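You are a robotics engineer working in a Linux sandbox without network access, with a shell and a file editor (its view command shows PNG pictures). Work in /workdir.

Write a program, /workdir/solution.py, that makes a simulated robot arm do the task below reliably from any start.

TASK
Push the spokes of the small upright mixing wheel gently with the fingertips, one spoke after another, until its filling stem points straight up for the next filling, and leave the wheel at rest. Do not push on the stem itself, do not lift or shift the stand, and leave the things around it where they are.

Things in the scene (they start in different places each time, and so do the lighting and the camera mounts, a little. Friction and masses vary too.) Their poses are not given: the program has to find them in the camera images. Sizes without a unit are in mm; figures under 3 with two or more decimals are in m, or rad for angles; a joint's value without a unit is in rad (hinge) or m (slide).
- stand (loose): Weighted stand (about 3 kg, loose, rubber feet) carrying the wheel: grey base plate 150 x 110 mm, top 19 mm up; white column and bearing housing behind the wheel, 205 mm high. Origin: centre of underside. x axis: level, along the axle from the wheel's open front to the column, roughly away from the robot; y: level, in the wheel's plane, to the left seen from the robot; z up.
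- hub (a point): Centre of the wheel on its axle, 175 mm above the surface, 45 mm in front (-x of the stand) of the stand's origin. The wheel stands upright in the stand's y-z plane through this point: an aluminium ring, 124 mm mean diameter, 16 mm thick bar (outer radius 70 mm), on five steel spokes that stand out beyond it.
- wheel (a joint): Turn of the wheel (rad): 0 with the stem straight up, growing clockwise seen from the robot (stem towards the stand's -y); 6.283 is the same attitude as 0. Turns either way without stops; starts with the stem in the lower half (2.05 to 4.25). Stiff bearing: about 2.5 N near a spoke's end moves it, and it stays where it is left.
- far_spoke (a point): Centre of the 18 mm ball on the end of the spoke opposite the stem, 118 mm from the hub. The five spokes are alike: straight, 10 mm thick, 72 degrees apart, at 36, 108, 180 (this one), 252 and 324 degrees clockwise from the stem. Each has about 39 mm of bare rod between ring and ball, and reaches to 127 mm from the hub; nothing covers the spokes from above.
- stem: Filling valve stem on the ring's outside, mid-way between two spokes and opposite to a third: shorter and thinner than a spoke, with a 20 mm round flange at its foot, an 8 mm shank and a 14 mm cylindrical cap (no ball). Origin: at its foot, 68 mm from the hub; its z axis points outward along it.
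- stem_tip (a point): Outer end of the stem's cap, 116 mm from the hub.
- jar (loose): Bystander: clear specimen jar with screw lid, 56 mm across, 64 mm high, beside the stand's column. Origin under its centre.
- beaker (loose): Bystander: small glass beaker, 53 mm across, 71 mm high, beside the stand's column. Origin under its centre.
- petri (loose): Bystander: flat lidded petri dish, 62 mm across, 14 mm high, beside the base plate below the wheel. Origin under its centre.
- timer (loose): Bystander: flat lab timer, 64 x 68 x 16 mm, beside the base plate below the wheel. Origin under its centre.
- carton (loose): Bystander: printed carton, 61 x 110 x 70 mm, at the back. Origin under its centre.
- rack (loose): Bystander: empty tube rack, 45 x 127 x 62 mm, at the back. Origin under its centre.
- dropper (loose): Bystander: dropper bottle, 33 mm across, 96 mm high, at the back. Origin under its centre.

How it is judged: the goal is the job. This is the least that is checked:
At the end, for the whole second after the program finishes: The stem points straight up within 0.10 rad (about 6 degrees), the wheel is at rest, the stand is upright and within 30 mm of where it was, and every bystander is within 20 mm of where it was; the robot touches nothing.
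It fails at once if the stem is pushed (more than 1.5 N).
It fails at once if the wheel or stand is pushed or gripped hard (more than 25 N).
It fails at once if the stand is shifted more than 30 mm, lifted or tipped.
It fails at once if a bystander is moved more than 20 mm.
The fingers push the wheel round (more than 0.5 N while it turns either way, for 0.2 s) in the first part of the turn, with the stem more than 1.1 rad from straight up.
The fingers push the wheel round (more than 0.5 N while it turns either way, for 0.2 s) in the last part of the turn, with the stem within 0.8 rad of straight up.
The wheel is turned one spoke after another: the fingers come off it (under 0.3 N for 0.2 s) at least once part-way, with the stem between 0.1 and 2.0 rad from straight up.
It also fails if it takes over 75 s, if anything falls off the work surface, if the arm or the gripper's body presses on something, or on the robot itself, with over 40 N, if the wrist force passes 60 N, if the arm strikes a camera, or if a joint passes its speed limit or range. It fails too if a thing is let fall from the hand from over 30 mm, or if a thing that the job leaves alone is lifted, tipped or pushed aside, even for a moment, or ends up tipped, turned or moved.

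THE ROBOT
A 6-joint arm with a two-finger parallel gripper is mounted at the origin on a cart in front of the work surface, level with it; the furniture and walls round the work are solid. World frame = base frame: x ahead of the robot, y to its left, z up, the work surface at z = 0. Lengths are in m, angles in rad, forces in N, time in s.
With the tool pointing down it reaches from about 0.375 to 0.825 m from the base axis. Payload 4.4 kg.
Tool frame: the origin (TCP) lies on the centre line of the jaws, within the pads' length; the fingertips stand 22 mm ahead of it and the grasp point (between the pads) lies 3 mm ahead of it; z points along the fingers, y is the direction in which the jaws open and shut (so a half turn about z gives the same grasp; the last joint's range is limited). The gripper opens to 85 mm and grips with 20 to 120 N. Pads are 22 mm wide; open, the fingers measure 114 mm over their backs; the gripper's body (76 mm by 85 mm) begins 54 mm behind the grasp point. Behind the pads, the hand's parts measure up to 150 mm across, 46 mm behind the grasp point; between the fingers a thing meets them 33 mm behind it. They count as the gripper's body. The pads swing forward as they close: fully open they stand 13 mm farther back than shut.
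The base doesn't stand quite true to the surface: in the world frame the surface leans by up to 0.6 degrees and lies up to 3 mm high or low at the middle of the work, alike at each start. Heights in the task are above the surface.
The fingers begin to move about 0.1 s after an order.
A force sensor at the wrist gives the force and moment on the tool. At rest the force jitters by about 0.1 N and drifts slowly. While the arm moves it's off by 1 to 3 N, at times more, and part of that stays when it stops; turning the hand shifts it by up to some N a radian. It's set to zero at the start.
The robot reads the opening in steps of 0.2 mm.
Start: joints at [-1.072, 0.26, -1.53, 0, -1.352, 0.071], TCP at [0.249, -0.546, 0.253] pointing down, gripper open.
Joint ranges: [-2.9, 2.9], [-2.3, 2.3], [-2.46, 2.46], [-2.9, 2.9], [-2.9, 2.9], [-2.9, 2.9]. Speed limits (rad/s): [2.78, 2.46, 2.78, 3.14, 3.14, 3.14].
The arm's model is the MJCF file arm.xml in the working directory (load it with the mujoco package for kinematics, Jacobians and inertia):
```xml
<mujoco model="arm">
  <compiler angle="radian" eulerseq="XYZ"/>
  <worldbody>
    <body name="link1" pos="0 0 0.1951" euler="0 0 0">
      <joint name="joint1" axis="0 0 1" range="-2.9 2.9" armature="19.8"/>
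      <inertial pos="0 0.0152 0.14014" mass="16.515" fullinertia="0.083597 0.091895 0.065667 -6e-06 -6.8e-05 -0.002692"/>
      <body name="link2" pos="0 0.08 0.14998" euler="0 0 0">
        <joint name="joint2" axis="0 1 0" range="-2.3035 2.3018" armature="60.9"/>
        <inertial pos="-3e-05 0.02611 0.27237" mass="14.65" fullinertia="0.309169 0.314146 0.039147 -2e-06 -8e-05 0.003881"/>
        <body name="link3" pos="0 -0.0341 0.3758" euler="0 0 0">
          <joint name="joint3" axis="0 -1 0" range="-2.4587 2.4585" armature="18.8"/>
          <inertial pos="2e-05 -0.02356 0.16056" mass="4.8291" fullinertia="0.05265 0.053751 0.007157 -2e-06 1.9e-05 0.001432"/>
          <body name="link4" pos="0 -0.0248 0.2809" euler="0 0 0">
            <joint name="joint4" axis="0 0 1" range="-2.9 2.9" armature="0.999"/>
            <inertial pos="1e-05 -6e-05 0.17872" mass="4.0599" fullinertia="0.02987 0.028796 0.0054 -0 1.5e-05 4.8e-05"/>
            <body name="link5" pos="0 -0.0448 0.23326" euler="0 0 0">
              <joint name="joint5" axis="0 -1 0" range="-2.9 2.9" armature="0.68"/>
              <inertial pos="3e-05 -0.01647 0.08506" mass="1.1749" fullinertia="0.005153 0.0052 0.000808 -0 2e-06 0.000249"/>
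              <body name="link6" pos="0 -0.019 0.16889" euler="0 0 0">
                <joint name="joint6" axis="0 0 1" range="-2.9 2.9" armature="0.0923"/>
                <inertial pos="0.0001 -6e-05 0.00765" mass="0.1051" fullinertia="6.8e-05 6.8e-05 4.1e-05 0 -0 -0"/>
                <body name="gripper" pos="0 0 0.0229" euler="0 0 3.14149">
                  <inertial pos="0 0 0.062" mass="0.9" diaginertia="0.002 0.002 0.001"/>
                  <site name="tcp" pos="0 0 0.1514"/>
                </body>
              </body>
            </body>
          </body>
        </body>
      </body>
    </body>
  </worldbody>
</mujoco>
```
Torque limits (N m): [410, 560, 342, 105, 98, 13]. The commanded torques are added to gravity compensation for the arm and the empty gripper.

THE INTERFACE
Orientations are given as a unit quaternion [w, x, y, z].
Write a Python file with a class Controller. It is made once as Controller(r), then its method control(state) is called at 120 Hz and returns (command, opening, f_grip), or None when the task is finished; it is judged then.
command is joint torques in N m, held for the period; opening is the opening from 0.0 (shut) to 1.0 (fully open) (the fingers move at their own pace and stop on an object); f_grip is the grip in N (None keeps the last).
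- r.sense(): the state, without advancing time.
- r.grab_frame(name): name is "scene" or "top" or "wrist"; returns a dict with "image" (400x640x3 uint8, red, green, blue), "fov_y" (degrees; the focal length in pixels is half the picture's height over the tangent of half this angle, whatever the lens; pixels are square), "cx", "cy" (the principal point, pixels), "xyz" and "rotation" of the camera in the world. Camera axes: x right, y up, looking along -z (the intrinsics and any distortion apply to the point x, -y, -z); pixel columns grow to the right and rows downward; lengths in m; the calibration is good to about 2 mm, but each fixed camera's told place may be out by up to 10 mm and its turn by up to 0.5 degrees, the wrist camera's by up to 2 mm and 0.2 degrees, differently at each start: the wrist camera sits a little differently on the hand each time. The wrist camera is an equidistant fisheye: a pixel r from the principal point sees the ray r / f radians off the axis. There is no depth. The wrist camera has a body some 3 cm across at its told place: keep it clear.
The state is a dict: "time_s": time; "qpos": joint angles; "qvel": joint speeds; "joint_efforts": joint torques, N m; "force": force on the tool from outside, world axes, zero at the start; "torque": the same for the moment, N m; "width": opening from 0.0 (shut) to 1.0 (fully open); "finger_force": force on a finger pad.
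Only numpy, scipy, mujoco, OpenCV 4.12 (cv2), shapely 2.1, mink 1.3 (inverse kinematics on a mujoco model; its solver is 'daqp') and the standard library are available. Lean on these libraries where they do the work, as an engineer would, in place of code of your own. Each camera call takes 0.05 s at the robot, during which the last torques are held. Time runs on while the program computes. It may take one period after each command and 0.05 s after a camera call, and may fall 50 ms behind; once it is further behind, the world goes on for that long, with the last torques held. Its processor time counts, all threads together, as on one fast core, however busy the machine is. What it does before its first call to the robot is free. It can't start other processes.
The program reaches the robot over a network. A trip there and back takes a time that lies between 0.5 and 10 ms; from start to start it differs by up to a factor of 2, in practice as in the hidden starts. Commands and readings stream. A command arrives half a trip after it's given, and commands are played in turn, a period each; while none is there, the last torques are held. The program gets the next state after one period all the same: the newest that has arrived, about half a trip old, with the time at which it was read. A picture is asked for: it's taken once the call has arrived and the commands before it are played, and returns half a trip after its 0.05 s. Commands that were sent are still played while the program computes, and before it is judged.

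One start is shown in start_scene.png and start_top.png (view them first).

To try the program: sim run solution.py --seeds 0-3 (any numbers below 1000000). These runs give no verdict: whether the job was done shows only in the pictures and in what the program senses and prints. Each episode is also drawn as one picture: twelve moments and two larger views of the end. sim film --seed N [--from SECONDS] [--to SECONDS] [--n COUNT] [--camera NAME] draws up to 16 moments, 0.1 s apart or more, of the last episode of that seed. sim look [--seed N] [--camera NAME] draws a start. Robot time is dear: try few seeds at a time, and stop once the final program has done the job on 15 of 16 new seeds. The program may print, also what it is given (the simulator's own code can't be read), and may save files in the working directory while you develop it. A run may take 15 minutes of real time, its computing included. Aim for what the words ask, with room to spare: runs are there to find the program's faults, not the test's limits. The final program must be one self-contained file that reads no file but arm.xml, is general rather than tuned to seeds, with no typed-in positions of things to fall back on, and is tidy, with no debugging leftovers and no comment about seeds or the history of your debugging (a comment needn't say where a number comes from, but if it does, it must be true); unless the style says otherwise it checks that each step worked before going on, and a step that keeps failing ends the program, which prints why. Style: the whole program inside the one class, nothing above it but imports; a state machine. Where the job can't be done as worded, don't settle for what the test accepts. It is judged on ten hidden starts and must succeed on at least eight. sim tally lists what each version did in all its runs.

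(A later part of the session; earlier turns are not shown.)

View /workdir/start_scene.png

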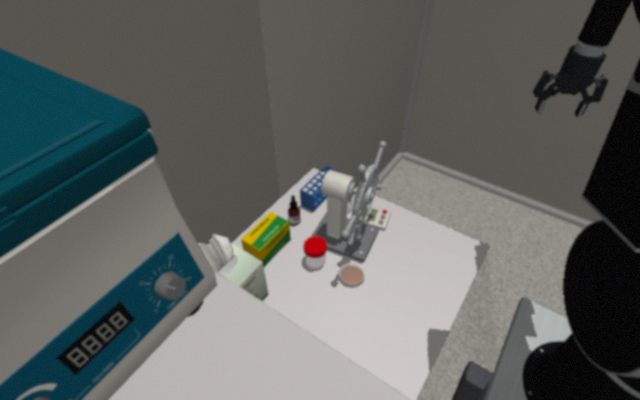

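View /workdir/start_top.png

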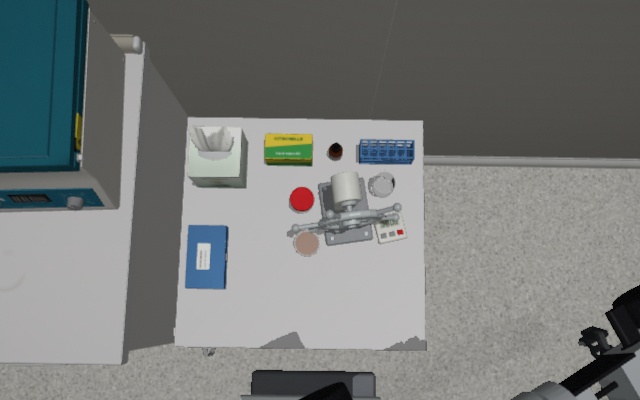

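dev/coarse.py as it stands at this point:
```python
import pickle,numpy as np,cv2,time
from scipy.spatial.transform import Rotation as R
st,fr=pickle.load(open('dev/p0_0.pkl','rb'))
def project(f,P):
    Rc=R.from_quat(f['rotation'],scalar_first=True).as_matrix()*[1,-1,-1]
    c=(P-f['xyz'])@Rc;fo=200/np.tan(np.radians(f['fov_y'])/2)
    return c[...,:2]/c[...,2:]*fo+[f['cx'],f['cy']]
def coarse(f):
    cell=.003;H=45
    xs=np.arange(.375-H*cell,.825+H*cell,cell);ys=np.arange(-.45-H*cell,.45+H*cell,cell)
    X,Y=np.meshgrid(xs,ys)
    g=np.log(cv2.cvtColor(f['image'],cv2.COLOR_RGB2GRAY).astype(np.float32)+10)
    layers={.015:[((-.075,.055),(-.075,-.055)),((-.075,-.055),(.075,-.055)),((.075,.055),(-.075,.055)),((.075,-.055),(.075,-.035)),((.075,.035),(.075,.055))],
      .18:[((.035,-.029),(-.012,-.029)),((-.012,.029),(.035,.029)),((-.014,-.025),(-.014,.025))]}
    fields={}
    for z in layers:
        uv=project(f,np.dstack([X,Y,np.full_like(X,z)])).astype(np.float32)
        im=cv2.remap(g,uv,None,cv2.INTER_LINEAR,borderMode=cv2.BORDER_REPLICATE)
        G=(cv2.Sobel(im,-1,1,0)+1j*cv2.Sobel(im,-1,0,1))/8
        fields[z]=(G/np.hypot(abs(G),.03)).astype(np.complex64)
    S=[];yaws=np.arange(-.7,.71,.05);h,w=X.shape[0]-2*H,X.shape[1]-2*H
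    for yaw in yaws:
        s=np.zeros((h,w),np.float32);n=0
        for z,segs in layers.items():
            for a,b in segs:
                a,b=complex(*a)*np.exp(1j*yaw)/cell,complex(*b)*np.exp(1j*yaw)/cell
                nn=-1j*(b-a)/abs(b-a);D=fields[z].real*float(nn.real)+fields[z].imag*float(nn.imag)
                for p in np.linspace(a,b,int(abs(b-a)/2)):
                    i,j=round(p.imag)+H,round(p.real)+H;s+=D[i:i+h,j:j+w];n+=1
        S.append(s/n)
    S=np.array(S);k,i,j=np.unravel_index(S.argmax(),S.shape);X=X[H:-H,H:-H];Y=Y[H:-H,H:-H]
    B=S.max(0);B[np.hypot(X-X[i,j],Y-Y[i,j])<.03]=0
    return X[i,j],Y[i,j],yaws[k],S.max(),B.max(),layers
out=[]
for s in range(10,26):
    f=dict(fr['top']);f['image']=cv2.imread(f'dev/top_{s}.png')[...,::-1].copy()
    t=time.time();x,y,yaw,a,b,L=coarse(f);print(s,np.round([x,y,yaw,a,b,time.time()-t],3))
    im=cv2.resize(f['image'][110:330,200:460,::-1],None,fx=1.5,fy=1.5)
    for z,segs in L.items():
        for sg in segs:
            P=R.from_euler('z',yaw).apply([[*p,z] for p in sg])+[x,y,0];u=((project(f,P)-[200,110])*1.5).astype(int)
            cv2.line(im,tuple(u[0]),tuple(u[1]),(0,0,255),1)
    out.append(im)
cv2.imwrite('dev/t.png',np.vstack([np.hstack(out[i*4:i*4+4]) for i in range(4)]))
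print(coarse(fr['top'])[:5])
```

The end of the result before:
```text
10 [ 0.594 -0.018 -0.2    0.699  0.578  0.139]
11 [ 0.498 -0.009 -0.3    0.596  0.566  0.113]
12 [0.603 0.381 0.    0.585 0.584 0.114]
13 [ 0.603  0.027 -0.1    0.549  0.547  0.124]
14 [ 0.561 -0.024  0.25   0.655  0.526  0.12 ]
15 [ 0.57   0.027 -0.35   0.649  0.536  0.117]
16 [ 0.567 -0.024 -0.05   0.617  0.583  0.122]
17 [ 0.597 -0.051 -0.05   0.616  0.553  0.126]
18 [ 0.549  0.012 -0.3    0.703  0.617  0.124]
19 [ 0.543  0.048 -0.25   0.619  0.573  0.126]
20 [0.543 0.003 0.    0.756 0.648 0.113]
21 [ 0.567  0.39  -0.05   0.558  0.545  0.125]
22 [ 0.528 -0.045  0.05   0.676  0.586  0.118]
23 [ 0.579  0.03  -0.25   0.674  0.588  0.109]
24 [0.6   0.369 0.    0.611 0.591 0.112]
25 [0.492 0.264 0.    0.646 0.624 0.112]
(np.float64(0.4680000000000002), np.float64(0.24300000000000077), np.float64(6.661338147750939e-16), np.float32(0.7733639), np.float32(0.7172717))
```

```bash
cd /workdir; python - <<'E'
s=open('dev/coarse.py').read()
s=s.replace("""                for p in np.linspace(a,b,int(abs(b-a)/2)):
                    i,j=round(p.imag)+H,round(p.real)+H;s+=D[i:i+h,j:j+w];n+=1
        S.append(s/n)""","""                ps=np.linspace(a,b,int(abs(b-a)/2))
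                e=sum(D[round(p.imag)+H:,round(p.real)+H:][:h,:w] for p in ps)/len(ps)
                s+=np.log(np.clip(e,.05,.7));n+=1
        S.append(np.exp(s/n))""")
s=s.replace(",((.075,-.055),(.075,-.035)),((.075,.035),(.075,.055))","")
s=s.replace("((-.014,-.025),(-.014,.025))]}","((-.014,-.025),(-.014,.025))],\n .175:[((-.05,.11),(-.05,.07)),((-.04,.07),(-.04,.11)),((-.05,-.07),(-.05,-.11)),((-.04,-.11),(-.04,-.07))]}")
open('dev/coarse.py','w').write(s)
E
python dev/coarse.py
```

```text
10 [ 0.594 -0.021 -0.2    0.414  0.259  0.214]
11 [ 0.504 -0.009 -0.35   0.339  0.299  0.199]
12 [ 0.537  0.057 -0.15   0.322  0.268  0.2  ]
13 [ 0.645  0.093 -0.25   0.276  0.273  0.242]
14 [ 0.573 -0.021  0.2    0.389  0.291  0.25 ]
15 [ 0.57   0.027 -0.4    0.322  0.289  0.21 ]
16 [ 0.57  -0.009 -0.05   0.354  0.282  0.202]
17 [ 0.732 -0.189  0.     0.306  0.295  0.203]
18 [ 0.555  0.006 -0.3    0.399  0.252  0.208]
19 [ 0.54   0.045 -0.3    0.342  0.273  0.202]
20 [0.534 0.003 0.1   0.437 0.286 0.2  ]
21 [ 0.561  0.021 -0.25   0.427  0.318  0.191]
22 [ 0.525 -0.048  0.1    0.344  0.27   0.193]
23 [ 0.582  0.033 -0.3    0.421  0.327  0.201]
24 [ 0.552 -0.015  0.     0.377  0.289  0.211]
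25 [ 0.534 -0.048 -0.05   0.36   0.333  0.215]
(np.float64(0.5550000000000003), np.float64(-0.044999999999999485), np.float64(-0.3999999999999997), np.float32(0.3995753), np.float32(0.3058511))
```

```bash
cd /workdir; cat > dev/probe1.py <<'E'
import numpy as np, pickle, time, os, mujoco, mink, cv2
from scipy.spatial.transform import Rotation as R
from scipy.interpolate import CubicSpline
np.set_printoptions(precision=4,suppress=True,linewidth=200)
src=open('dev/coarse.py').read()
src=src[:src.index('out=[]')].replace('.375-H','.49-H').replace('.825+H','.63+H').replace('-.45-H','-.08-H').replace('.45+H','.08+H')
exec(src)
class Controller:
    def __init__(s,r):
        s.r=r;s.m=mujoco.MjModel.from_xml_path('arm.xml');s.d=mujoco.MjData(s.m)
        s.cfg=mink.Configuration(s.m);s.task=mink.FrameTask('tcp','site',1.,.3,lm_damping=1e-3);s.lim=[mink.ConfigurationLimit(s.m)]
        s.st=r.sense();s.q=s.st['qpos'].copy();s.I=np.zeros(6);s.log=[];s.g=s.run();s.op=1.;s.frames=[]
    def fk(s,q):
        s.d.qpos[:]=q;mujoco.mj_kinematics(s.m,s.d);return s.d.site_xpos[0].copy(),s.d.site_xmat[0].reshape(3,3).copy()
    def ik(s,p,Rm,q):
        s.cfg.update(q);s.task.set_target(mink.SE3.from_rotation_and_translation(mink.SO3.from_matrix(Rm),p))
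        for i in range(60):
            s.cfg.integrate_inplace(mink.solve_ik(s.cfg,[s.task],1.,'daqp',1e-4,limits=s.lim),1.)
            if np.linalg.norm(s.task.compute_error(s.cfg))<1e-5:break
        return s.cfg.q.copy()
    def move(s,qs,T,hold=.6):
        sp=CubicSpline(np.linspace(0,1,len(qs)+1),[s.q,*qs]);yield s.q,0*s.q,0*s.q;t0=s.st['time_s']
        while s.st['time_s']-t0<T+hold:
            u=min(1,(s.st['time_s']-t0)/T);a=u**3*(10-15*u+6*u*u);b=30*u*u*(1-u)**2/T;c=60*u*(1-u)*(1-2*u)/T**2
            yield sp(a),sp(a,1)*b,sp(a,2)*b*b+sp(a,1)*c
        s.q=qs[-1]
    def grab(s,n):
        f=s.r.grab_frame(n);f['name']=n;f['q']=s.st['qpos'];s.frames.append(f);return f
    def run(s):
        w=s.grab('wrist');top=s.grab('top');s.grab('scene')
        p,Rt=s.fk(s.q);mp=Rt.T@(w['xyz']-p);mR=Rt.T@R.from_quat(w['rotation'],scalar_first=True).as_matrix()
        x,y,yaw=coarse(top)[:3];hub=np.array([x-.045*np.cos(yaw),y-.045*np.sin(yaw),.175]);print(hub,yaw)
        for k,(az,roll) in enumerate(((.45,-.2),(-.1,1.2))):
            el=np.radians(48);a=np.arctan2(hub[1],hub[0])+az
            back=np.array([-np.cos(el)*np.cos(a),-np.cos(el)*np.sin(a),np.sin(el)])
            x=np.array([-np.sin(a),np.cos(a),0]);Rc=np.c_[x,np.cross(back,x),back]@R.from_euler('ZX',[roll,-.15]).as_matrix()
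            Rt=Rc@mR.T;p=hub+.32*back-Rt@mp
            q=s.ik(p,Rt,np.array([0,-.5,-2.1,0,-1,2.2]));print(q,p,s.fk(q)[0])
            mid=(q+s.q)/2+[0,-.1,.1,0,0,0]
            yield from s.move([mid,q] if k==0 else [q],4 if k==0 else 2)
            s.grab('wrist');print('err',s.st['qpos']-q,s.I,s.st['force'])
            if k==1:
                s.op=0.;yield from s.move([q],.6);s.grab('wrist')
                t=time.process_time()
                while time.process_time()-t<1:pass
                yield from s.move([q],.3)
        Rt=np.c_[[-np.sin(yaw),np.cos(yaw),0],[np.cos(yaw),np.sin(yaw),0],[0,0,-1]]
        q=s.ik(hub+[0,0,.19],Rt,s.q);print(q);yield from s.move([q],2);s.grab('wrist');s.grab('scene');print('err',s.st['qpos']-q,s.I,s.st['force'])
        k=len([x for x in os.listdir('dev') if x.startswith('p1_')])
        pickle.dump((s.frames,s.log),open(f'dev/p1_{os.getpid()}_{int(hub[0]*1e3)}_{int(hub[1]*1e3)}.pkl','wb'))
    def control(s,st):
        s.st=st;x=next(s.g,None)
        if x is None:return None
        q,v,a=x;e=q-st['qpos'];s.d.qpos[:]=st['qpos'];s.d.qvel[:]=0;mujoco.mj_forward(s.m,s.d)
        M=np.zeros((6,6));mujoco.mj_fullM(s.m,M,s.d.qM) if hasattr(s.d,'qM') else mujoco.mj_fullM(s.m,s.d,M)
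        s.I+=M@e*900/120
        tau=M@(a+260*e+28*(v-st['qvel']))+s.I
        s.log.append(np.r_[st['time_s'],q,st['qpos'],st['qvel'],tau,st['force'],st['width']])
        return tau,s.op,20.
E
python -c "
import mujoco;print(mujoco.__version__, mujoco.mj_fullM.__doc__)"; sim run dev/probe1.py --seeds 0
```

```text
3.10.0 mj_fullM(m: mujoco._structs.MjModel, d: mujoco._structs.MjData, dst: typing.Annotated[numpy.typing.NDArray[numpy.float64], "[m, n]", "flags.writeable", "flags.c_contiguous"]) -> None

Convert sparse inertia matrix into full (i.e. dense) matrix.

seed 0: stopped at 0.15 s: the program stopped with an error, or used up its computing time (0.15 s)
  peaks (forces smoothed over 0.04 s; joint_speed as a share of its limit): {'wrist_N': 0.02, 'joint_speed': 0.0}
  printed:
    Traceback (most recent call last):
      File "/workdir/dev/probe1.py", line 55, in control
        M=np.zeros((6,6));mujoco.mj_fullM(s.m,M,s.d.qM) if hasattr(s.d,'qM') else mujoco.mj_fullM(s.m,s.d,M)
                          ~~~~~~~~~~~~~~~^^^^^^^^^^^^^^
    TypeError: mj_fullM(): incompatible function arguments. The following argument types are supported:
        1. (m: mujoco._structs.MjModel, d: mujoco._structs.MjData, dst: typing.Annotated[numpy.typing.NDArray[numpy.float64], "[m, n]", "flags.writeable", "flags.c_contiguous"]) -> None
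    
    Invoked with: <mujoco._structs.MjModel object at 0x7fc59eb213f0>, array([[0., 0., 0., 0., 0., 0.],
           [0., 0., 0., 0., 0., 0.],
           [0., 0., 0., 0., 0., 0.],
           [0., 0., 0., 0., 0., 0.],
           [0., 0., 0., 0., 0., 0.],
           [0., 0., 0., 0., 0., 0.]]), array([22.5506, 65.5216, -0.4557, 20.5955, -1.7265,  0.0129,  1.0863, -0.0749,  0.077 ,  0.1998,  0.757 , -0.0048,  0.1158,  0.0102,  0.0148,  0.0933, -0.    ,  0.0002, -0.    , -0.    , -0.001 ])
    [ 0.5146 -0.0265  0.175 ] -0.3999999999999997
    [-0.461  -0.5823 -2.1477  0.5037 -1.2102  2.3822] [ 0.4388 -0.0837  0.3504] [ 0.4388 -0.0837  0.3504]
1 run
```

```bash
cd /workdir; sed -i "s/mujoco.mj_fullM(s.m,M,s.d.qM) if hasattr(s.d,'qM') else //" dev/probe1.py; sim run dev/probe1.py --seeds 0; ls dev pics
```

```text
seed 0: ran (14.18 s, 0.52 s of it while the program computed)
  peaks (forces smoothed over 0.04 s; joint_speed as a share of its limit): {'wrist_N': 4.28, 'joint_speed': 1.05}
  printed:
    [ 0.5146 -0.0265  0.175 ] -0.3999999999999997
    [-0.461  -0.5823 -2.1477  0.5037 -1.2102  2.3822] [ 0.4388 -0.0837  0.3504] [ 0.4388 -0.0837  0.3504]
    err [ 0.0001 -0.0001 -0.0004  0.0005  0.0002  0.0014] [ 19.6989 -30.5105 -23.9489   6.0336   6.4887   0.6583] [ 0.2243 -0.5129  0.0307]
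    [ 0.5923 -0.8371 -2.4587 -0.5925 -1.1389  2.8802] [0.4173 0.0331 0.3386] [0.419  0.0338 0.3407]
    err [ 0.0012 -0.0002 -0.     -0.006   0.0001  0.0017] [ 12.3782 -29.1231 -31.0595  -4.1821   6.4351   0.6547] [ 0.1912 -0.1926  0.161 ]
    [-0.0533  0.0028 -1.5827  2.9     1.5557  1.9213]
    err [-0.0007  0.0007  0.0019  0.0001  0.0113 -0.0031] [-15.66    22.0885  14.1311  12.7837   3.5673  -0.6062] [-0.4983 -0.6282  0.2065]
seed 0 drawn, picture: /workdir/pics/film_3_0.png
1 run
dev:
a.py
coarse.py
ik.py
p0_0.pkl
p1_1295_514_-26.pkl
probe0.py
probe1.py
t.png
top_10.png
top_11.png
top_12.png
top_13.png
top_14.png
top_15.png
top_16.png
top_17.png
top_18.png
top_19.png
top_20.png
top_21.png
top_22.png
top_23.png
top_24.png
top_25.png

pics:
film_3_0.png
look_1.png
look_10.png
look_11.png
look_12.png
look_13.png
look_14.png
look_15.png
look_16.png
look_17.png
look_18.png
look_19.png
look_2.png
look_3.png
look_4.png
look_5.png
look_6.png
look_7.png
look_8.png
look_9.png
```

```bash
cd /workdir; python - <<'E'
import pickle,numpy as np,cv2,glob
fr,log=pickle.load(open(glob.glob('dev/p1_*')[0],'rb'))
ims=[f['image'][...,::-1] for f in fr[3:8]];ims.append(ims[0]*0)
cv2.imwrite('dev/t.png',np.vstack([np.hstack(ims[i*2:i*2+2]) for i in range(3)]))
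L=np.array(log);np.set_printoptions(precision=3,suppress=True,linewidth=220)
for r in L[::24]:print(r[0].round(2),(r[1:7]-r[7:13])*1e3,r[13:19],r[19:25].round(1),r[25:28].round(1))
E
```

View /workdir/dev/t.png

View /workdir/pics/film_3_0.png

```text
0.0 [0. 0. 0. 0. 0. 0.] [ 0.001 -0.    -0.001 -0.    -0.001 -0.   ] [-0.3  0.5  0.6  0.   0.   0. ] [0. 0. 0.]
0.35 [ 0.624 -1.112 -0.214  0.512  0.144  2.359] [-0.    -0.008 -0.    -0.    -0.001  0.   ] [ 13.  -55.4  -2.4   0.6   0.1   0.2] [0.1 0.6 0. ]
0.55 [ 2.603 -1.482 -1.76   4.066  1.139 18.322] [ 0.037 -0.075 -0.001  0.    -0.     0.037] [ 27.6 -63.1 -19.3   2.8   0.4   0.9] [-0.3  0.1 -1.2]
0.75 [ 1.387 -0.8   -3.56  12.902  3.626 17.595] [ 0.08  -0.148 -0.034  0.     0.001  0.326] [ 26.7 -66.9 -30.8   7.9   1.3   0.9] [-1.6 -0.9  0.5]
0.95 [ 0.438 -0.405 -1.758 11.291  7.986  7.74 ] [ 0.117 -0.227 -0.058  0.132  0.001  0.471] [ 28.  -70.4 -30.1   7.2   3.1   0.9] [-0.8 -1.3 -1.1]
1.15 [ 0.185 -0.302 -0.687  4.481 14.362  3.207] [ 0.159 -0.302 -0.08   0.156 -0.     0.61 ] [ 28.6 -72.6 -32.    7.1   6.1   0.9] [ 0.7 -0.  -0.2]
1.35 [ 0.136 -0.249 -0.395  1.284 16.452  2.115] [ 0.201 -0.365 -0.114  0.174  0.103  0.755] [ 28.4 -68.5 -33.8   7.2   6.9   1. ] [-0.8  1.3 -2.2]
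1.55 [ 0.164 -0.197 -0.338  0.473  5.725  1.914] [ 0.236 -0.409 -0.156  0.196  0.094  0.886] [ 28.4 -61.  -36.    7.3   6.6   1. ] [-0.1  0.9  0.5]
1.75 [ 0.144 -0.106 -0.402  0.355  1.022  1.735] [ 0.264 -0.427 -0.202  0.216  0.072  0.991] [ 27.5 -52.9 -38.1   7.4   6.6   1. ] [ 0.2  1.  -0.2]
1.95 [ 0.117 -0.031 -0.41   0.312 -0.025  1.382] [ 0.28  -0.422 -0.247  0.232  0.066  1.055] [ 27.2 -47.  -39.9   7.3   6.6   1. ] [ 2.5 -0.4 -0.5]
2.15 [ 0.095  0.035 -0.369  0.2   -0.004  0.886] [ 0.287 -0.397 -0.287  0.236  0.066  1.079] [ 25.4 -38.9 -40.4   7.3   6.6   1. ] [-0.7  0.8 -0.4]
2.35 [ 0.061  0.118 -0.324  0.022  0.083  0.288] [ 0.28  -0.354 -0.317  0.232  0.066  1.059] [ 25.5 -33.7 -39.9   7.2   6.6   1. ] [ 0.5  0.  -0.2]
2.55 [-0.011  0.151 -0.212 -0.148  0.063 -0.284] [ 0.267 -0.303 -0.33   0.219  0.062  0.998] [ 22.4 -28.  -38.3   7.1   6.7   0.9] [-0.  -0.3  0.4]
2.75 [-0.069  0.172 -0.088 -0.324 -0.034 -0.847] [ 0.238 -0.247 -0.323  0.198  0.055  0.899] [ 22.  -25.9 -36.1   6.9   6.7   0.9] [ 1.4  1.3 -1.5]
2.95 [-0.105  0.22   0.078 -0.514 -0.126 -1.383] [ 0.204 -0.191 -0.297  0.169  0.048  0.768] [ 20.3 -24.1 -32.2   6.7   6.6   0.8] [ 1.2 -0.2  1.1]
3.15 [-0.174  0.224  0.266 -0.605 -0.194 -1.794] [ 0.163 -0.14  -0.249  0.134  0.037  0.613] [ 18.9 -24.3 -29.6   6.6   6.7   0.8] [ 0.8 -0.3 -0.3]
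3.35 [-0.198  0.171  0.422 -0.662 -0.244 -2.086] [ 0.12  -0.094 -0.189  0.098  0.028  0.449] [ 17.8 -25.6 -26.6   6.4   6.6   0.7] [-0.2 -1.9  0.4]
3.55 [-0.216  0.159  0.522 -0.714 -0.289 -2.23 ] [ 0.076 -0.058 -0.124  0.061  0.018  0.287] [ 17.8 -23.7 -24.4   6.4   6.6   0.7] [ 0.8 -1.4 -0.8]
3.75 [-0.21   0.133  0.536 -0.732 -0.278 -2.161] [ 0.037 -0.028 -0.063  0.032  0.009  0.144] [ 18.2 -26.2 -23.8   6.2   6.6   0.7] [ 0.3 -0.5 -0.3]
3.95 [-0.169  0.127  0.505 -0.626 -0.264 -1.89 ] [ 0.012 -0.007 -0.018  0.008  0.002  0.04 ] [ 18.3 -29.8 -23.9   6.2   6.5   0.7] [ 0.2 -0.3 -0.1]
4.15 [-0.12   0.081  0.378 -0.504 -0.207 -1.433] [-0.001 -0.     0.    -0.001 -0.001 -0.   ] [ 21.1 -31.5 -26.    6.2   6.5   0.7] [-0.  -0.3  0.2]
4.35 [-0.122  0.08   0.378 -0.502 -0.203 -1.434] [ 0.001  0.     0.    -0.     0.    -0.001] [ 19.6 -31.5 -24.9   6.1   6.5   0.7] [ 0.2 -0.7  0.4]
4.55 [-0.121  0.082  0.381 -0.505 -0.207 -1.433] [ 0.001  0.001  0.    -0.     0.    -0.001] [ 19.  -31.4 -23.4   6.    6.5   0.7] [ 0.3 -0.4  0.4]
4.75 [-0.119  0.081  0.378 -0.506 -0.208 -1.432] [ 0.  0.  0. -0.  0. -0.] [ 18.9 -29.9 -22.    5.9   6.5   0.6] [ 0.3 -0.7  0.4]
5.01 [ 0.386 -0.153 -0.575 -7.82   0.265  1.891] [ 0.108 -0.025 -0.03   0.001  0.     0.   ] [ 45.4 -53.1 -35.   -1.2   6.7   0.9] [ 0.9 -1.6  0.3]
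5.21 [  0.99   -0.195  -0.697 -34.138   3.476   2.916] [ 0.376 -0.092 -0.112 -0.374  0.     0.186] [ 60.  -59.7 -38.8 -10.7   7.9   0.8] [ 0.9 -2.  -0.3]
5.41 [  1.373  -0.215  -0.715 -24.499  -0.376   1.972] [ 0.673 -0.163 -0.199 -0.774  0.065  0.319] [ 62.7 -60.5 -41.2 -10.9   6.5   0.8] [-0.6  0.5 -1.4]
5.61 [  1.374  -0.223  -0.709 -12.2    -1.284   1.734] [ 0.896 -0.218 -0.265 -0.977  0.057  0.422] [ 56.1 -53.2 -40.2 -11.2   6.7   0.9] [0.5 0.  0.5]
5.81 [ 1.011 -0.171 -0.526 -5.657 -0.448  1.251] [ 0.989 -0.239 -0.292 -1.049  0.064  0.467] [ 41.5 -44.4 -36.5 -10.9   6.7   0.8] [ 1.  -0.9  0.6]
6.01 [ 0.396 -0.05  -0.229 -1.667 -0.117  0.495] [ 0.926 -0.223 -0.274 -0.975  0.06   0.438] [ 23.7 -31.9 -31.8  -9.9   6.7   0.8] [0.5 0.4 1. ]
6.21 [-0.342  0.048  0.161  1.678 -0.165 -0.46 ] [ 0.721 -0.174 -0.215 -0.762  0.049  0.343] [  7.8 -19.7 -26.   -8.4   6.6   0.7] [-0.9 -1.   0.8]
6.41 [-1.003  0.138  0.543  4.582 -0.307 -1.296] [ 0.432 -0.104 -0.127 -0.459  0.03   0.205] [ -3.  -13.9 -22.7  -6.8   6.4   0.7] [-0. -0.  0.]
6.61 [-1.366  0.192  0.751  6.321 -0.332 -1.795] [ 0.149 -0.036 -0.043 -0.157  0.01   0.07 ] [ -2.1 -15.6 -21.8  -5.9   6.4   0.7] [-0.  -0.1  0.1]
6.81 [-1.215  0.195  0.016  5.974 -0.137 -1.672] [ 0.    -0.001  0.    -0.001 -0.     0.   ] [ 17.7 -30.  -30.3  -5.9   6.5   0.7] [ 0.3 -0.4  0. ]
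7.01 [-1.209  0.191  0.014  5.966 -0.139 -1.67 ] [-0.     0.     0.001 -0.001  0.     0.001] [ 15.5 -30.8 -31.4  -4.9   6.5   0.7] [ 0.2 -0.3  0.2]
7.21 [-1.209  0.19   0.015  5.967 -0.136 -1.671] [ 0.     0.001 -0.    -0.     0.001 -0.   ] [ 10.7 -29.6 -31.1  -3.8   6.4   0.6] [ 0.  -0.3  0.1]
7.41 [-1.207  0.19   0.016  5.969 -0.137 -1.671] [ 0.    -0.    -0.001  0.001 -0.    -0.001] [  6.  -25.4 -31.   -2.6   6.4   0.6] [-0.1 -0.3  0.2]
7.66 [-1.21   0.193  0.016  5.968 -0.136 -1.667] [ 0.    -0.     0.    -0.001  0.001  0.   ] [  1.4 -23.3 -31.5  -1.5   6.3   0.6] [0.2 0.  0.1]
7.86 [-1.21   0.19   0.013  5.967 -0.139 -1.668] [ 0.     0.001 -0.    -0.001 -0.    -0.001] [ -3.1 -22.4 -31.4  -0.3   6.3   0.6] [ 0.1 -0.3  0.1]
8.06 [-1.211  0.191  0.018  5.968 -0.138 -1.669] [-0.     0.001  0.001  0.001  0.    -0.001] [ -7.6 -20.3 -32.1   0.8   6.2   0.5] [ 0.3 -0.2 -0.1]
8.26 [-1.209  0.189  0.011  5.966 -0.135 -1.668] [-0.001 -0.    -0.001  0.    -0.    -0.001] [-11.5 -16.3 -31.6   2.    6.2   0.5] [ 0.4 -0.1  0.2]
8.46 [-1.211  0.19   0.014  5.967 -0.135 -1.67 ] [-0. -0. -0. -0.  0. -0.] [-16.6 -13.9 -31.9   3.1   6.2   0.5] [ 0.3 -0.   0.1]
8.66 [-1.207  0.192  0.014  5.97  -0.138 -1.672] [ 0.     0.    -0.    -0.001  0.     0.001] [-21.7 -12.4 -32.2   4.3   6.1   0.5] [ 0.1 -0.2 -0.1]
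9.43 [-1.211  0.196  0.012  5.968 -0.136 -1.672] [ 0.001 -0.    -0.     0.001  0.001 -0.001] [-26.4  -9.4 -32.3   5.4   6.    0.4] [ 0.2 -0.2  0.1]
9.62 [-0.067  0.189  0.015  5.969 -0.136 -1.672] [-0.003 -0.    -0.    -0.    -0.001  0.001] [-19.9  -7.1 -32.4   6.6   6.1   0.4] [ 0.5 -0.1  0.4]
9.82 [ 0.156  0.193  0.016  5.969 -0.135 -1.673] [ 0.    -0.     0.     0.     0.001 -0.   ] [-20.3  -5.1 -32.9   7.7   6.    0.4] [ 0.3 -0.4 -0. ]
10.02 [ 0.16   0.193  0.013  1.55  -0.135 -1.673] [ 0.     0.    -0.     0.035  0.001 -0.   ] [-20.   -3.1 -32.3   6.4   6.    0.3] [ 0.1  0.3 -0.7]
10.22 [ 0.062  0.316  0.147 -1.418  0.27  -1.815] [ 0.     0.001 -0.001  0.029 -0.001 -0.   ] [-28.   31.6 -20.9   7.8   7.3   0.3] [-0.1  0.1  0.6]
10.42 [ -0.309   2.029   8.238   3.783   3.32  -17.061] [-0.114  0.151  0.129  0.58   0.473  0.   ] [-40.2 109.5  62.9  13.3  10.2  -0.7] [ 0.2 -1.1  0.2]
10.62 [ -0.61    1.438   7.403  13.153   7.577 -31.528] [-0.292  0.386  0.418  1.545  1.198 -0.486] [-46.1 125.3  66.9  18.3  12.6  -1. ] [ 1.9 -3.1 -0.6]
10.82 [ -0.97    0.97    3.983  19.103  12.02  -16.527] [-0.465  0.607  0.646  2.5    1.927 -0.757] [-46.7 119.3  68.   21.   14.1  -1. ] [-1.6 -3.1 -2.9]
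11.02 [-1.077  0.79   1.877 19.33  11.954 -6.489] [-0.579  0.752  0.793  3.132  2.42  -0.885] [-42.4  96.5  59.7  21.7  13.9  -1. ] [ 1.7 -0.3  3.6]
11.22 [-0.473  0.556  0.514 14.782  6.601 -2.286] [-0.606  0.785  0.821  3.285  2.54  -0.901] [-30.   58.   45.5  20.5  12.2  -0.9] [2.1 1.2 4.1]
11.42 [ 0.337  0.099  0.078  5.083 -0.276 -0.129] [-0.535  0.694  0.724  2.932  2.242 -0.795] [-16.2  16.1  34.   16.6   9.9  -0.8] [ 0.7 -8.9 -5.6]
11.62 [ 0.567 -0.349 -0.407 -7.705 -5.594  1.609] [-0.386  0.502  0.526  2.139  1.625 -0.576] [ -8.7 -17.4  22.9  10.9   7.7  -0.7] [-2.  -4.   0.6]
11.82 [  0.708  -0.689  -1.436 -17.82   -9.839   2.919] [-0.202  0.264  0.278  1.127  0.859 -0.303] [ -5.8 -31.5  12.8   5.8   5.8  -0.7] [-4.  -1.5  0.4]
12.02 [  0.865  -0.753  -2.042 -13.206 -12.005   3.449] [-0.045  0.06   0.064 -0.065  0.196 -0.069] [-8.8 -8.7 13.6 15.9  5.2 -0.6] [-0.6 -2.3 -0.3]
12.22 [  0.688  -0.656  -1.872  -0.06  -11.292   3.142] [-0.     0.     0.001 -0.     0.     0.001] [-18.9  30.8  22.3  12.8   5.5  -0.7] [-0.7 -0.3  0.1]
12.42 [  0.688  -0.658  -1.868  -0.059 -11.292   3.141] [ 0.    -0.    -0.    -0.001 -0.     0.   ] [-16.6  24.6  16.2  12.8   4.   -0.6] [-0.3 -0.4 -0.2]
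12.62 [  0.686  -0.658  -1.871  -0.058 -11.288   3.142] [-0.     0.     0.     0.001 -0.     0.   ] [-13.5  16.5   9.4  12.8   2.5  -0.6] [-0.4 -0.6  0.1]
```

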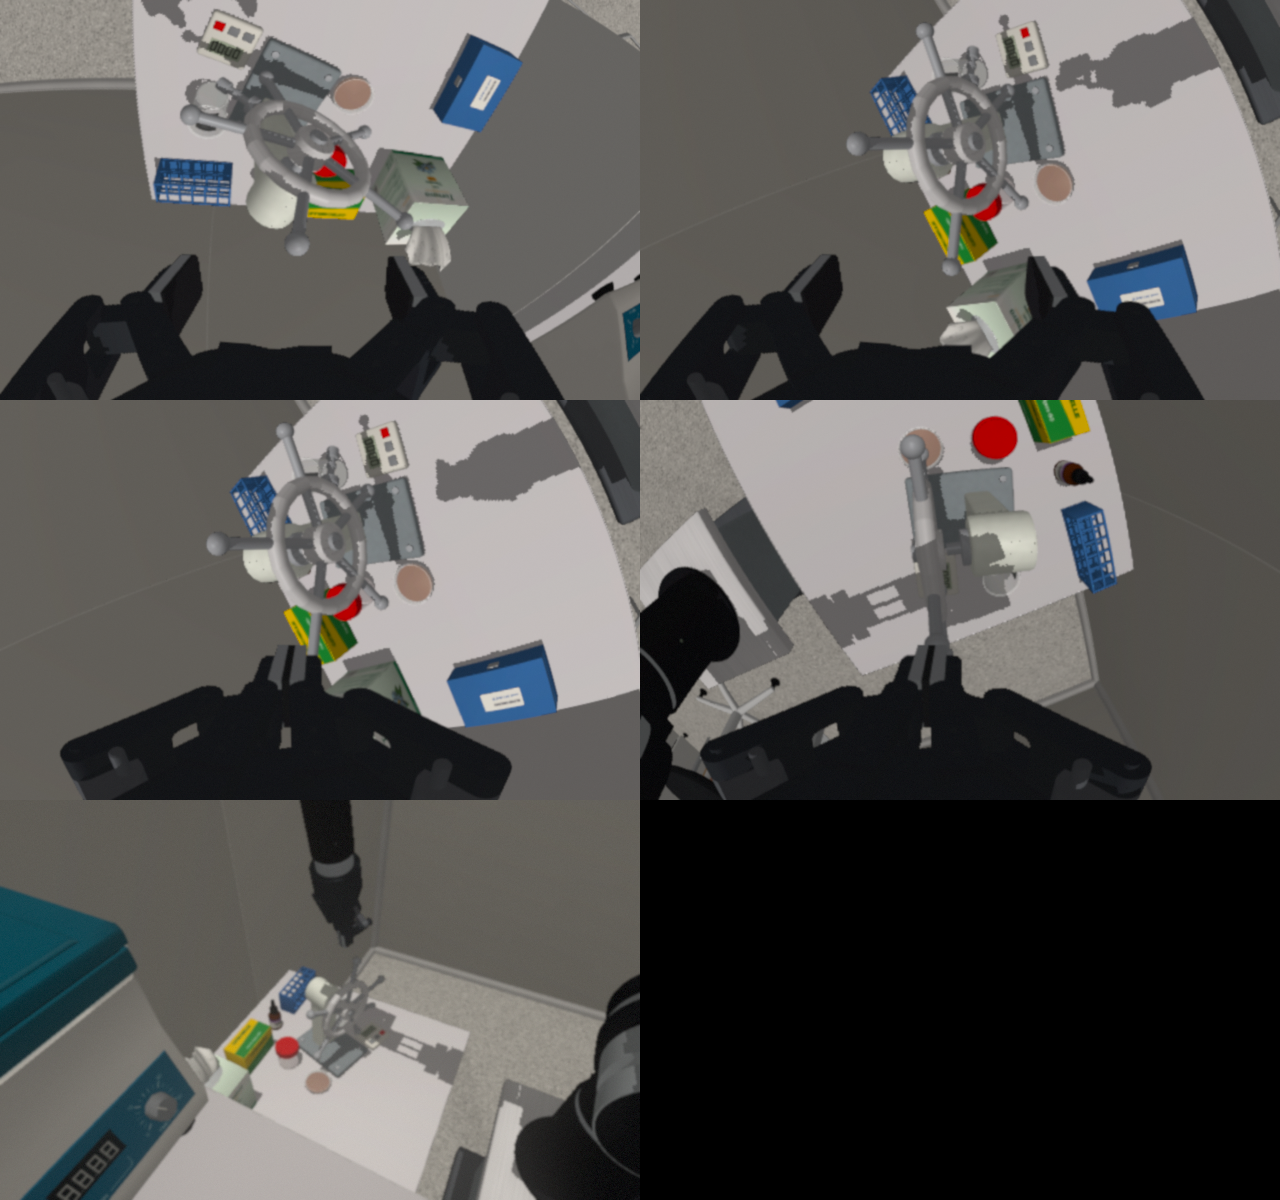

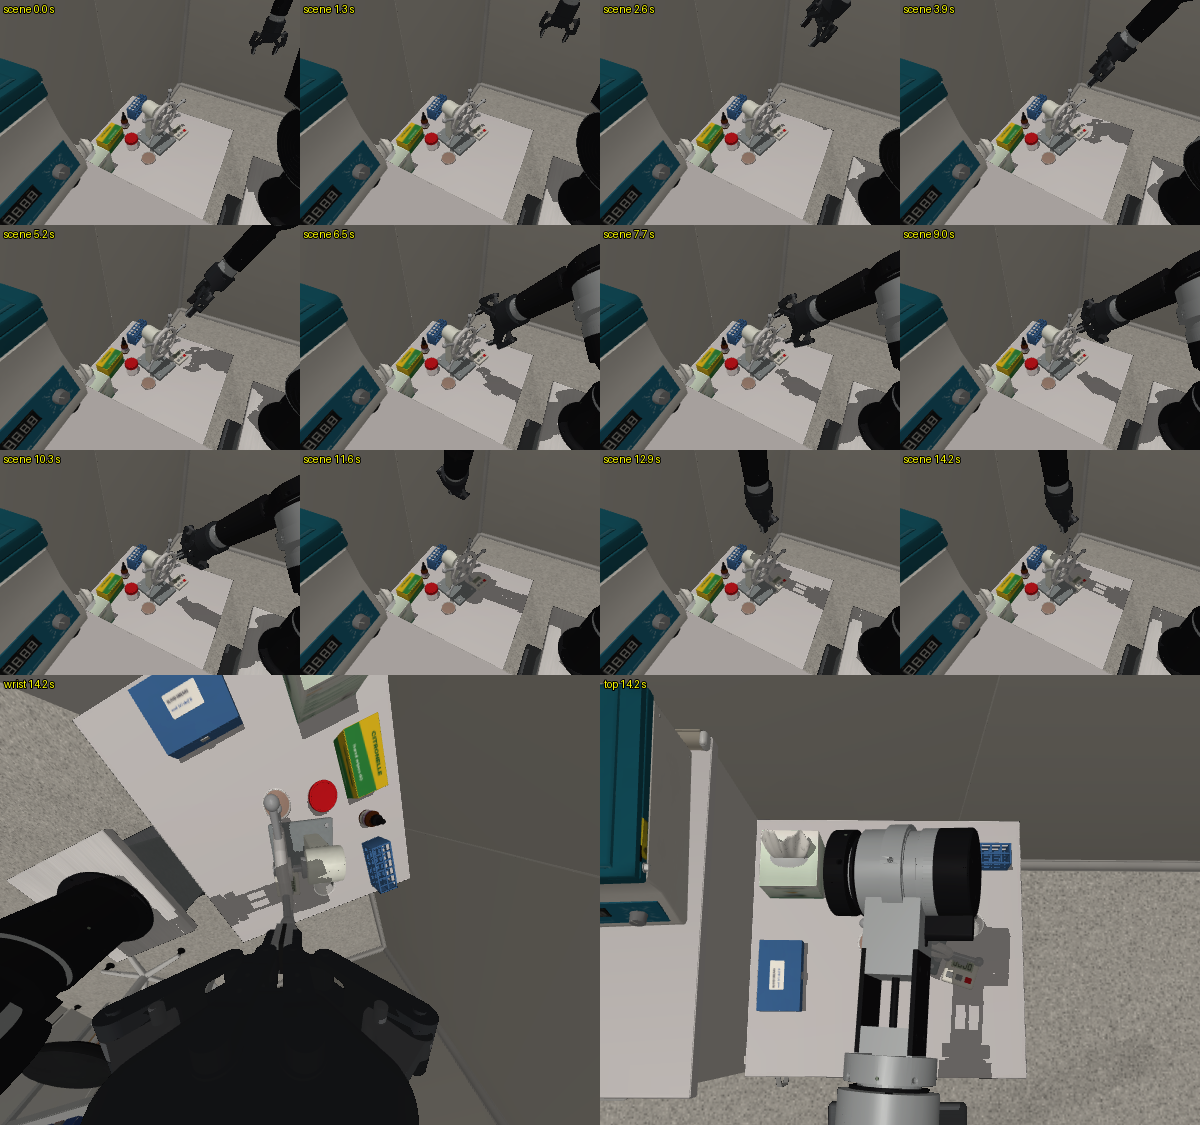

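```bash
cd /workdir; cat > dev/fit.py <<'E'
import pickle,numpy as np,cv2,glob,time
from scipy.spatial.transform import Rotation as R
from scipy.optimize import minimize
from scipy.ndimage import map_coordinates
np.set_printoptions(precision=4,suppress=True,linewidth=200)
def project(f,P):
    Rc=R.from_quat(f['rotation'],scalar_first=True).as_matrix()*[1,-1,-1]
    c=(P-f['xyz'])@Rc;fo=200/np.tan(np.radians(f['fov_y'])/2)
    w=(c[...,0]+1j*c[...,1])/c[...,2]
    if f['name']=='wrist': w=w*np.arctan(abs(w))/abs(w)
    return fo*w+f['cx']+1j*f['cy']
def field(f,blur,eps=.02):
    g=cv2.GaussianBlur(np.log(f['image'].astype(np.float32)+15),(0,0),.6)
    G=(cv2.Sobel(g,-1,1,0)+1j*cv2.Sobel(g,-1,0,1))/8
    F=(G*G).mean(2)/((abs(G)**2).mean(2)+eps**2)
    return cv2.GaussianBlur(F.real,(0,0),blur)+1j*cv2.GaussianBlur(F.imag,(0,0),blur)
def rad(a): return np.stack([0*a,-np.sin(a),np.cos(a)],-1)
def rod(a,rs,r): u=rad(np.array(a,float));return np.array([[*(u*x),*u,r] for x in rs])
a=np.arange(40)*np.pi/20+.08
RING=np.c_[.062*rad(a),rad(a+np.pi/2),np.full(40,.008)]
SP=np.radians([36,108,180,252,324])
SPK=np.vstack([rod(s,np.r_[np.linspace(.028,.048,3),np.linspace(.078,.105,6)],.005) for s in SP])
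BALL=np.array([[*(.118*rad(s)),np.cos(b),*(np.sin(b)*rad(s+np.pi/2)[1:]*0+np.sin(b)*np.array([1,0])),.009] for s in SP for b in np.arange(5)*np.pi/5])
STEM=np.vstack([rod(0,np.linspace(.082,.098,5),.004),rod(0,np.linspace(.106,.114,3),.007)])
def outline(parts,pose,f):
    Rw=R.from_euler('ZX',pose[3:5]).as_matrix()
    c=parts[:,:3]@Rw.T+pose[:3];t=parts[:,3:6]@Rw.T
    if parts is BALL: t=parts[:,3:6]@R.from_quat(f['rotation'],scalar_first=True).as_matrix().T
    n=np.cross(t,c-f['xyz']);n/=np.linalg.norm(n,axis=1,keepdims=True)
    P=np.r_[c+n*parts[:,6:],c-n*parts[:,6:]];t=np.r_[t,t]
    d=project(f,P+1e-3*t)-project(f,P)
    return P,-(d/abs(d))**2
def sample(F,w): return map_coordinates(F,[w.imag,w.real],order=1)
def score(parts,pose,f,F):
    o=[outline(p,pose,f) for p in parts];P=np.vstack([x[0] for x in o]);n=np.concatenate([x[1] for x in o])
    return (sample(F,project(f,P))*n.conj()).real.mean()
def draw(f,pose,k=3):
    im=cv2.resize(f['image'][...,::-1],None,fx=k,fy=k,interpolation=cv2.INTER_CUBIC)
    for p,c in((RING,(0,0,255)),(SPK,(0,255,0)),(BALL,(255,0,0)),(STEM,(255,0,255))):
        for w in project(f,outline(p,pose,f)[0]): cv2.circle(im,(int((w.real+.5)*k),int((w.imag+.5)*k)),1,c,-1)
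    return im
def refine(pose,fs,blur):
    Fs=[field(f,blur) for f in fs];sc=np.array([.002,.002,.002,.02,.02])
    r=minimize(lambda x:-np.mean([score([RING,SPK,BALL],pose+x*sc,f,F) for f,F in zip(fs,Fs)]),np.zeros(5),method='Nelder-Mead',options=dict(initial_simplex=np.r_[np.zeros((1,5)),np.eye(5)],xatol=.03,fatol=1e-3))
    return pose+r.x*sc,-r.fun
if __name__=='__main__':
    fr,log=pickle.load(open(glob.glob('dev/p1_*')[0],'rb'));ims=[]
    for f in fr[3:5]:
        F=field(f,1.2);g=np.arange(-.03,.031,.003);off=np.array([[x,y,0] for x in g for y in g]);best=[]
        for yaw in np.arange(-.55,-.2,.05):
            pose=np.array([.5146,-.0265,.175,yaw,0]);P,n=outline(RING,pose,f)
            s=(sample(F,project(f,P+off[:,None]))*n.conj()).real.mean(1);pose[:3]+=off[s.argmax()];best.append((s.max(),pose))
        s,pose=max(best,key=lambda x:x[0]);print(s,pose)
        ths=np.arange(0,1.257,.025);ss=[score([SPK,BALL],np.r_[pose[:4],t],f,F) for t in ths];pose[4]=ths[np.argmax(ss)];print(np.round(ss,2))
        pose,s=refine(pose,[f],1.);print(pose,s);pose,s=refine(pose,[f],.5);print(pose,s)
        F=field(f,.5);ss=[score([STEM],pose+[0,0,0,0,k*1.2566],f,F) for k in range(5)];print(ss);pose[4]+=np.argmax(ss)*1.2566
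        ims.append(draw(f,pose)[:900,450:1350])
    for fs in (fr[3:5],[fr[3],fr[6]],[fr[3],fr[4],fr[6]]):
        pose,s=refine(pose,fs,.5);print(pose,s)
    cv2.imwrite('dev/t.png',np.hstack(ims));pickle.dump(pose,open('dev/pose0.pkl','wb'))
E
python dev/fit.py
```

View /workdir/dev/t.png

```text
0.494196234778812 [ 0.5086 -0.0355  0.175  -0.3     0.    ]
[-0.01 -0.01 -0.04 -0.06 -0.06 -0.07 -0.07 -0.06 -0.05 -0.07 -0.06 -0.03 -0.   -0.   -0.05 -0.06 -0.05 -0.06 -0.06 -0.06 -0.05 -0.04 -0.03 -0.01 -0.   -0.   -0.01  0.02  0.06  0.06  0.07  0.1   0.16
  0.3   0.41  0.36  0.23  0.14  0.09  0.09  0.1   0.08  0.06  0.04  0.   -0.01 -0.01 -0.   -0.02 -0.03 -0.02]
[ 0.5087 -0.0356  0.1734 -0.2897  0.8559] 0.5044995323370001
[ 0.5085 -0.0359  0.174  -0.2912  0.8553] 0.5687309992093185
[np.float64(-0.10310548478700932), np.float64(0.5944189293583165), np.float64(0.060628866786555886), np.float64(-0.3179673914080816), np.float64(-0.051338037817576204)]
0.420492102543362 [ 0.5056 -0.0355  0.175  -0.3     0.    ]
[-0.01 -0.   -0.01 -0.01 -0.01 -0.02 -0.04 -0.05 -0.05 -0.01  0.    0.   -0.01 -0.02 -0.01  0.    0.01  0.01  0.02  0.02  0.02  0.01  0.02  0.03  0.04  0.04  0.04  0.06  0.1   0.12  0.15  0.16  0.21
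  0.32  0.41  0.36  0.23  0.15  0.1   0.07  0.07  0.06  0.04  0.02  0.   -0.    0.01  0.01  0.01 -0.01 -0.02]
[ 0.5077 -0.0341  0.1729 -0.29    0.8585] 0.5281718836059984
[ 0.5075 -0.0343  0.1728 -0.2916  0.8583] 0.5876178230108089
[np.float64(-0.08879975778983737), np.float64(0.4874769446137822), np.float64(-0.045207289512017045), np.float64(-0.056585222149037676), np.float64(0.0004159835782754404)]
[ 0.509  -0.0349  0.1721 -0.2875  2.1148] 0.5415492285706016
[ 0.5088 -0.0359  0.1736 -0.286   2.1155] 0.4544755447435729
[ 0.509  -0.035   0.1721 -0.2859  2.1153] 0.4707179709555866
```

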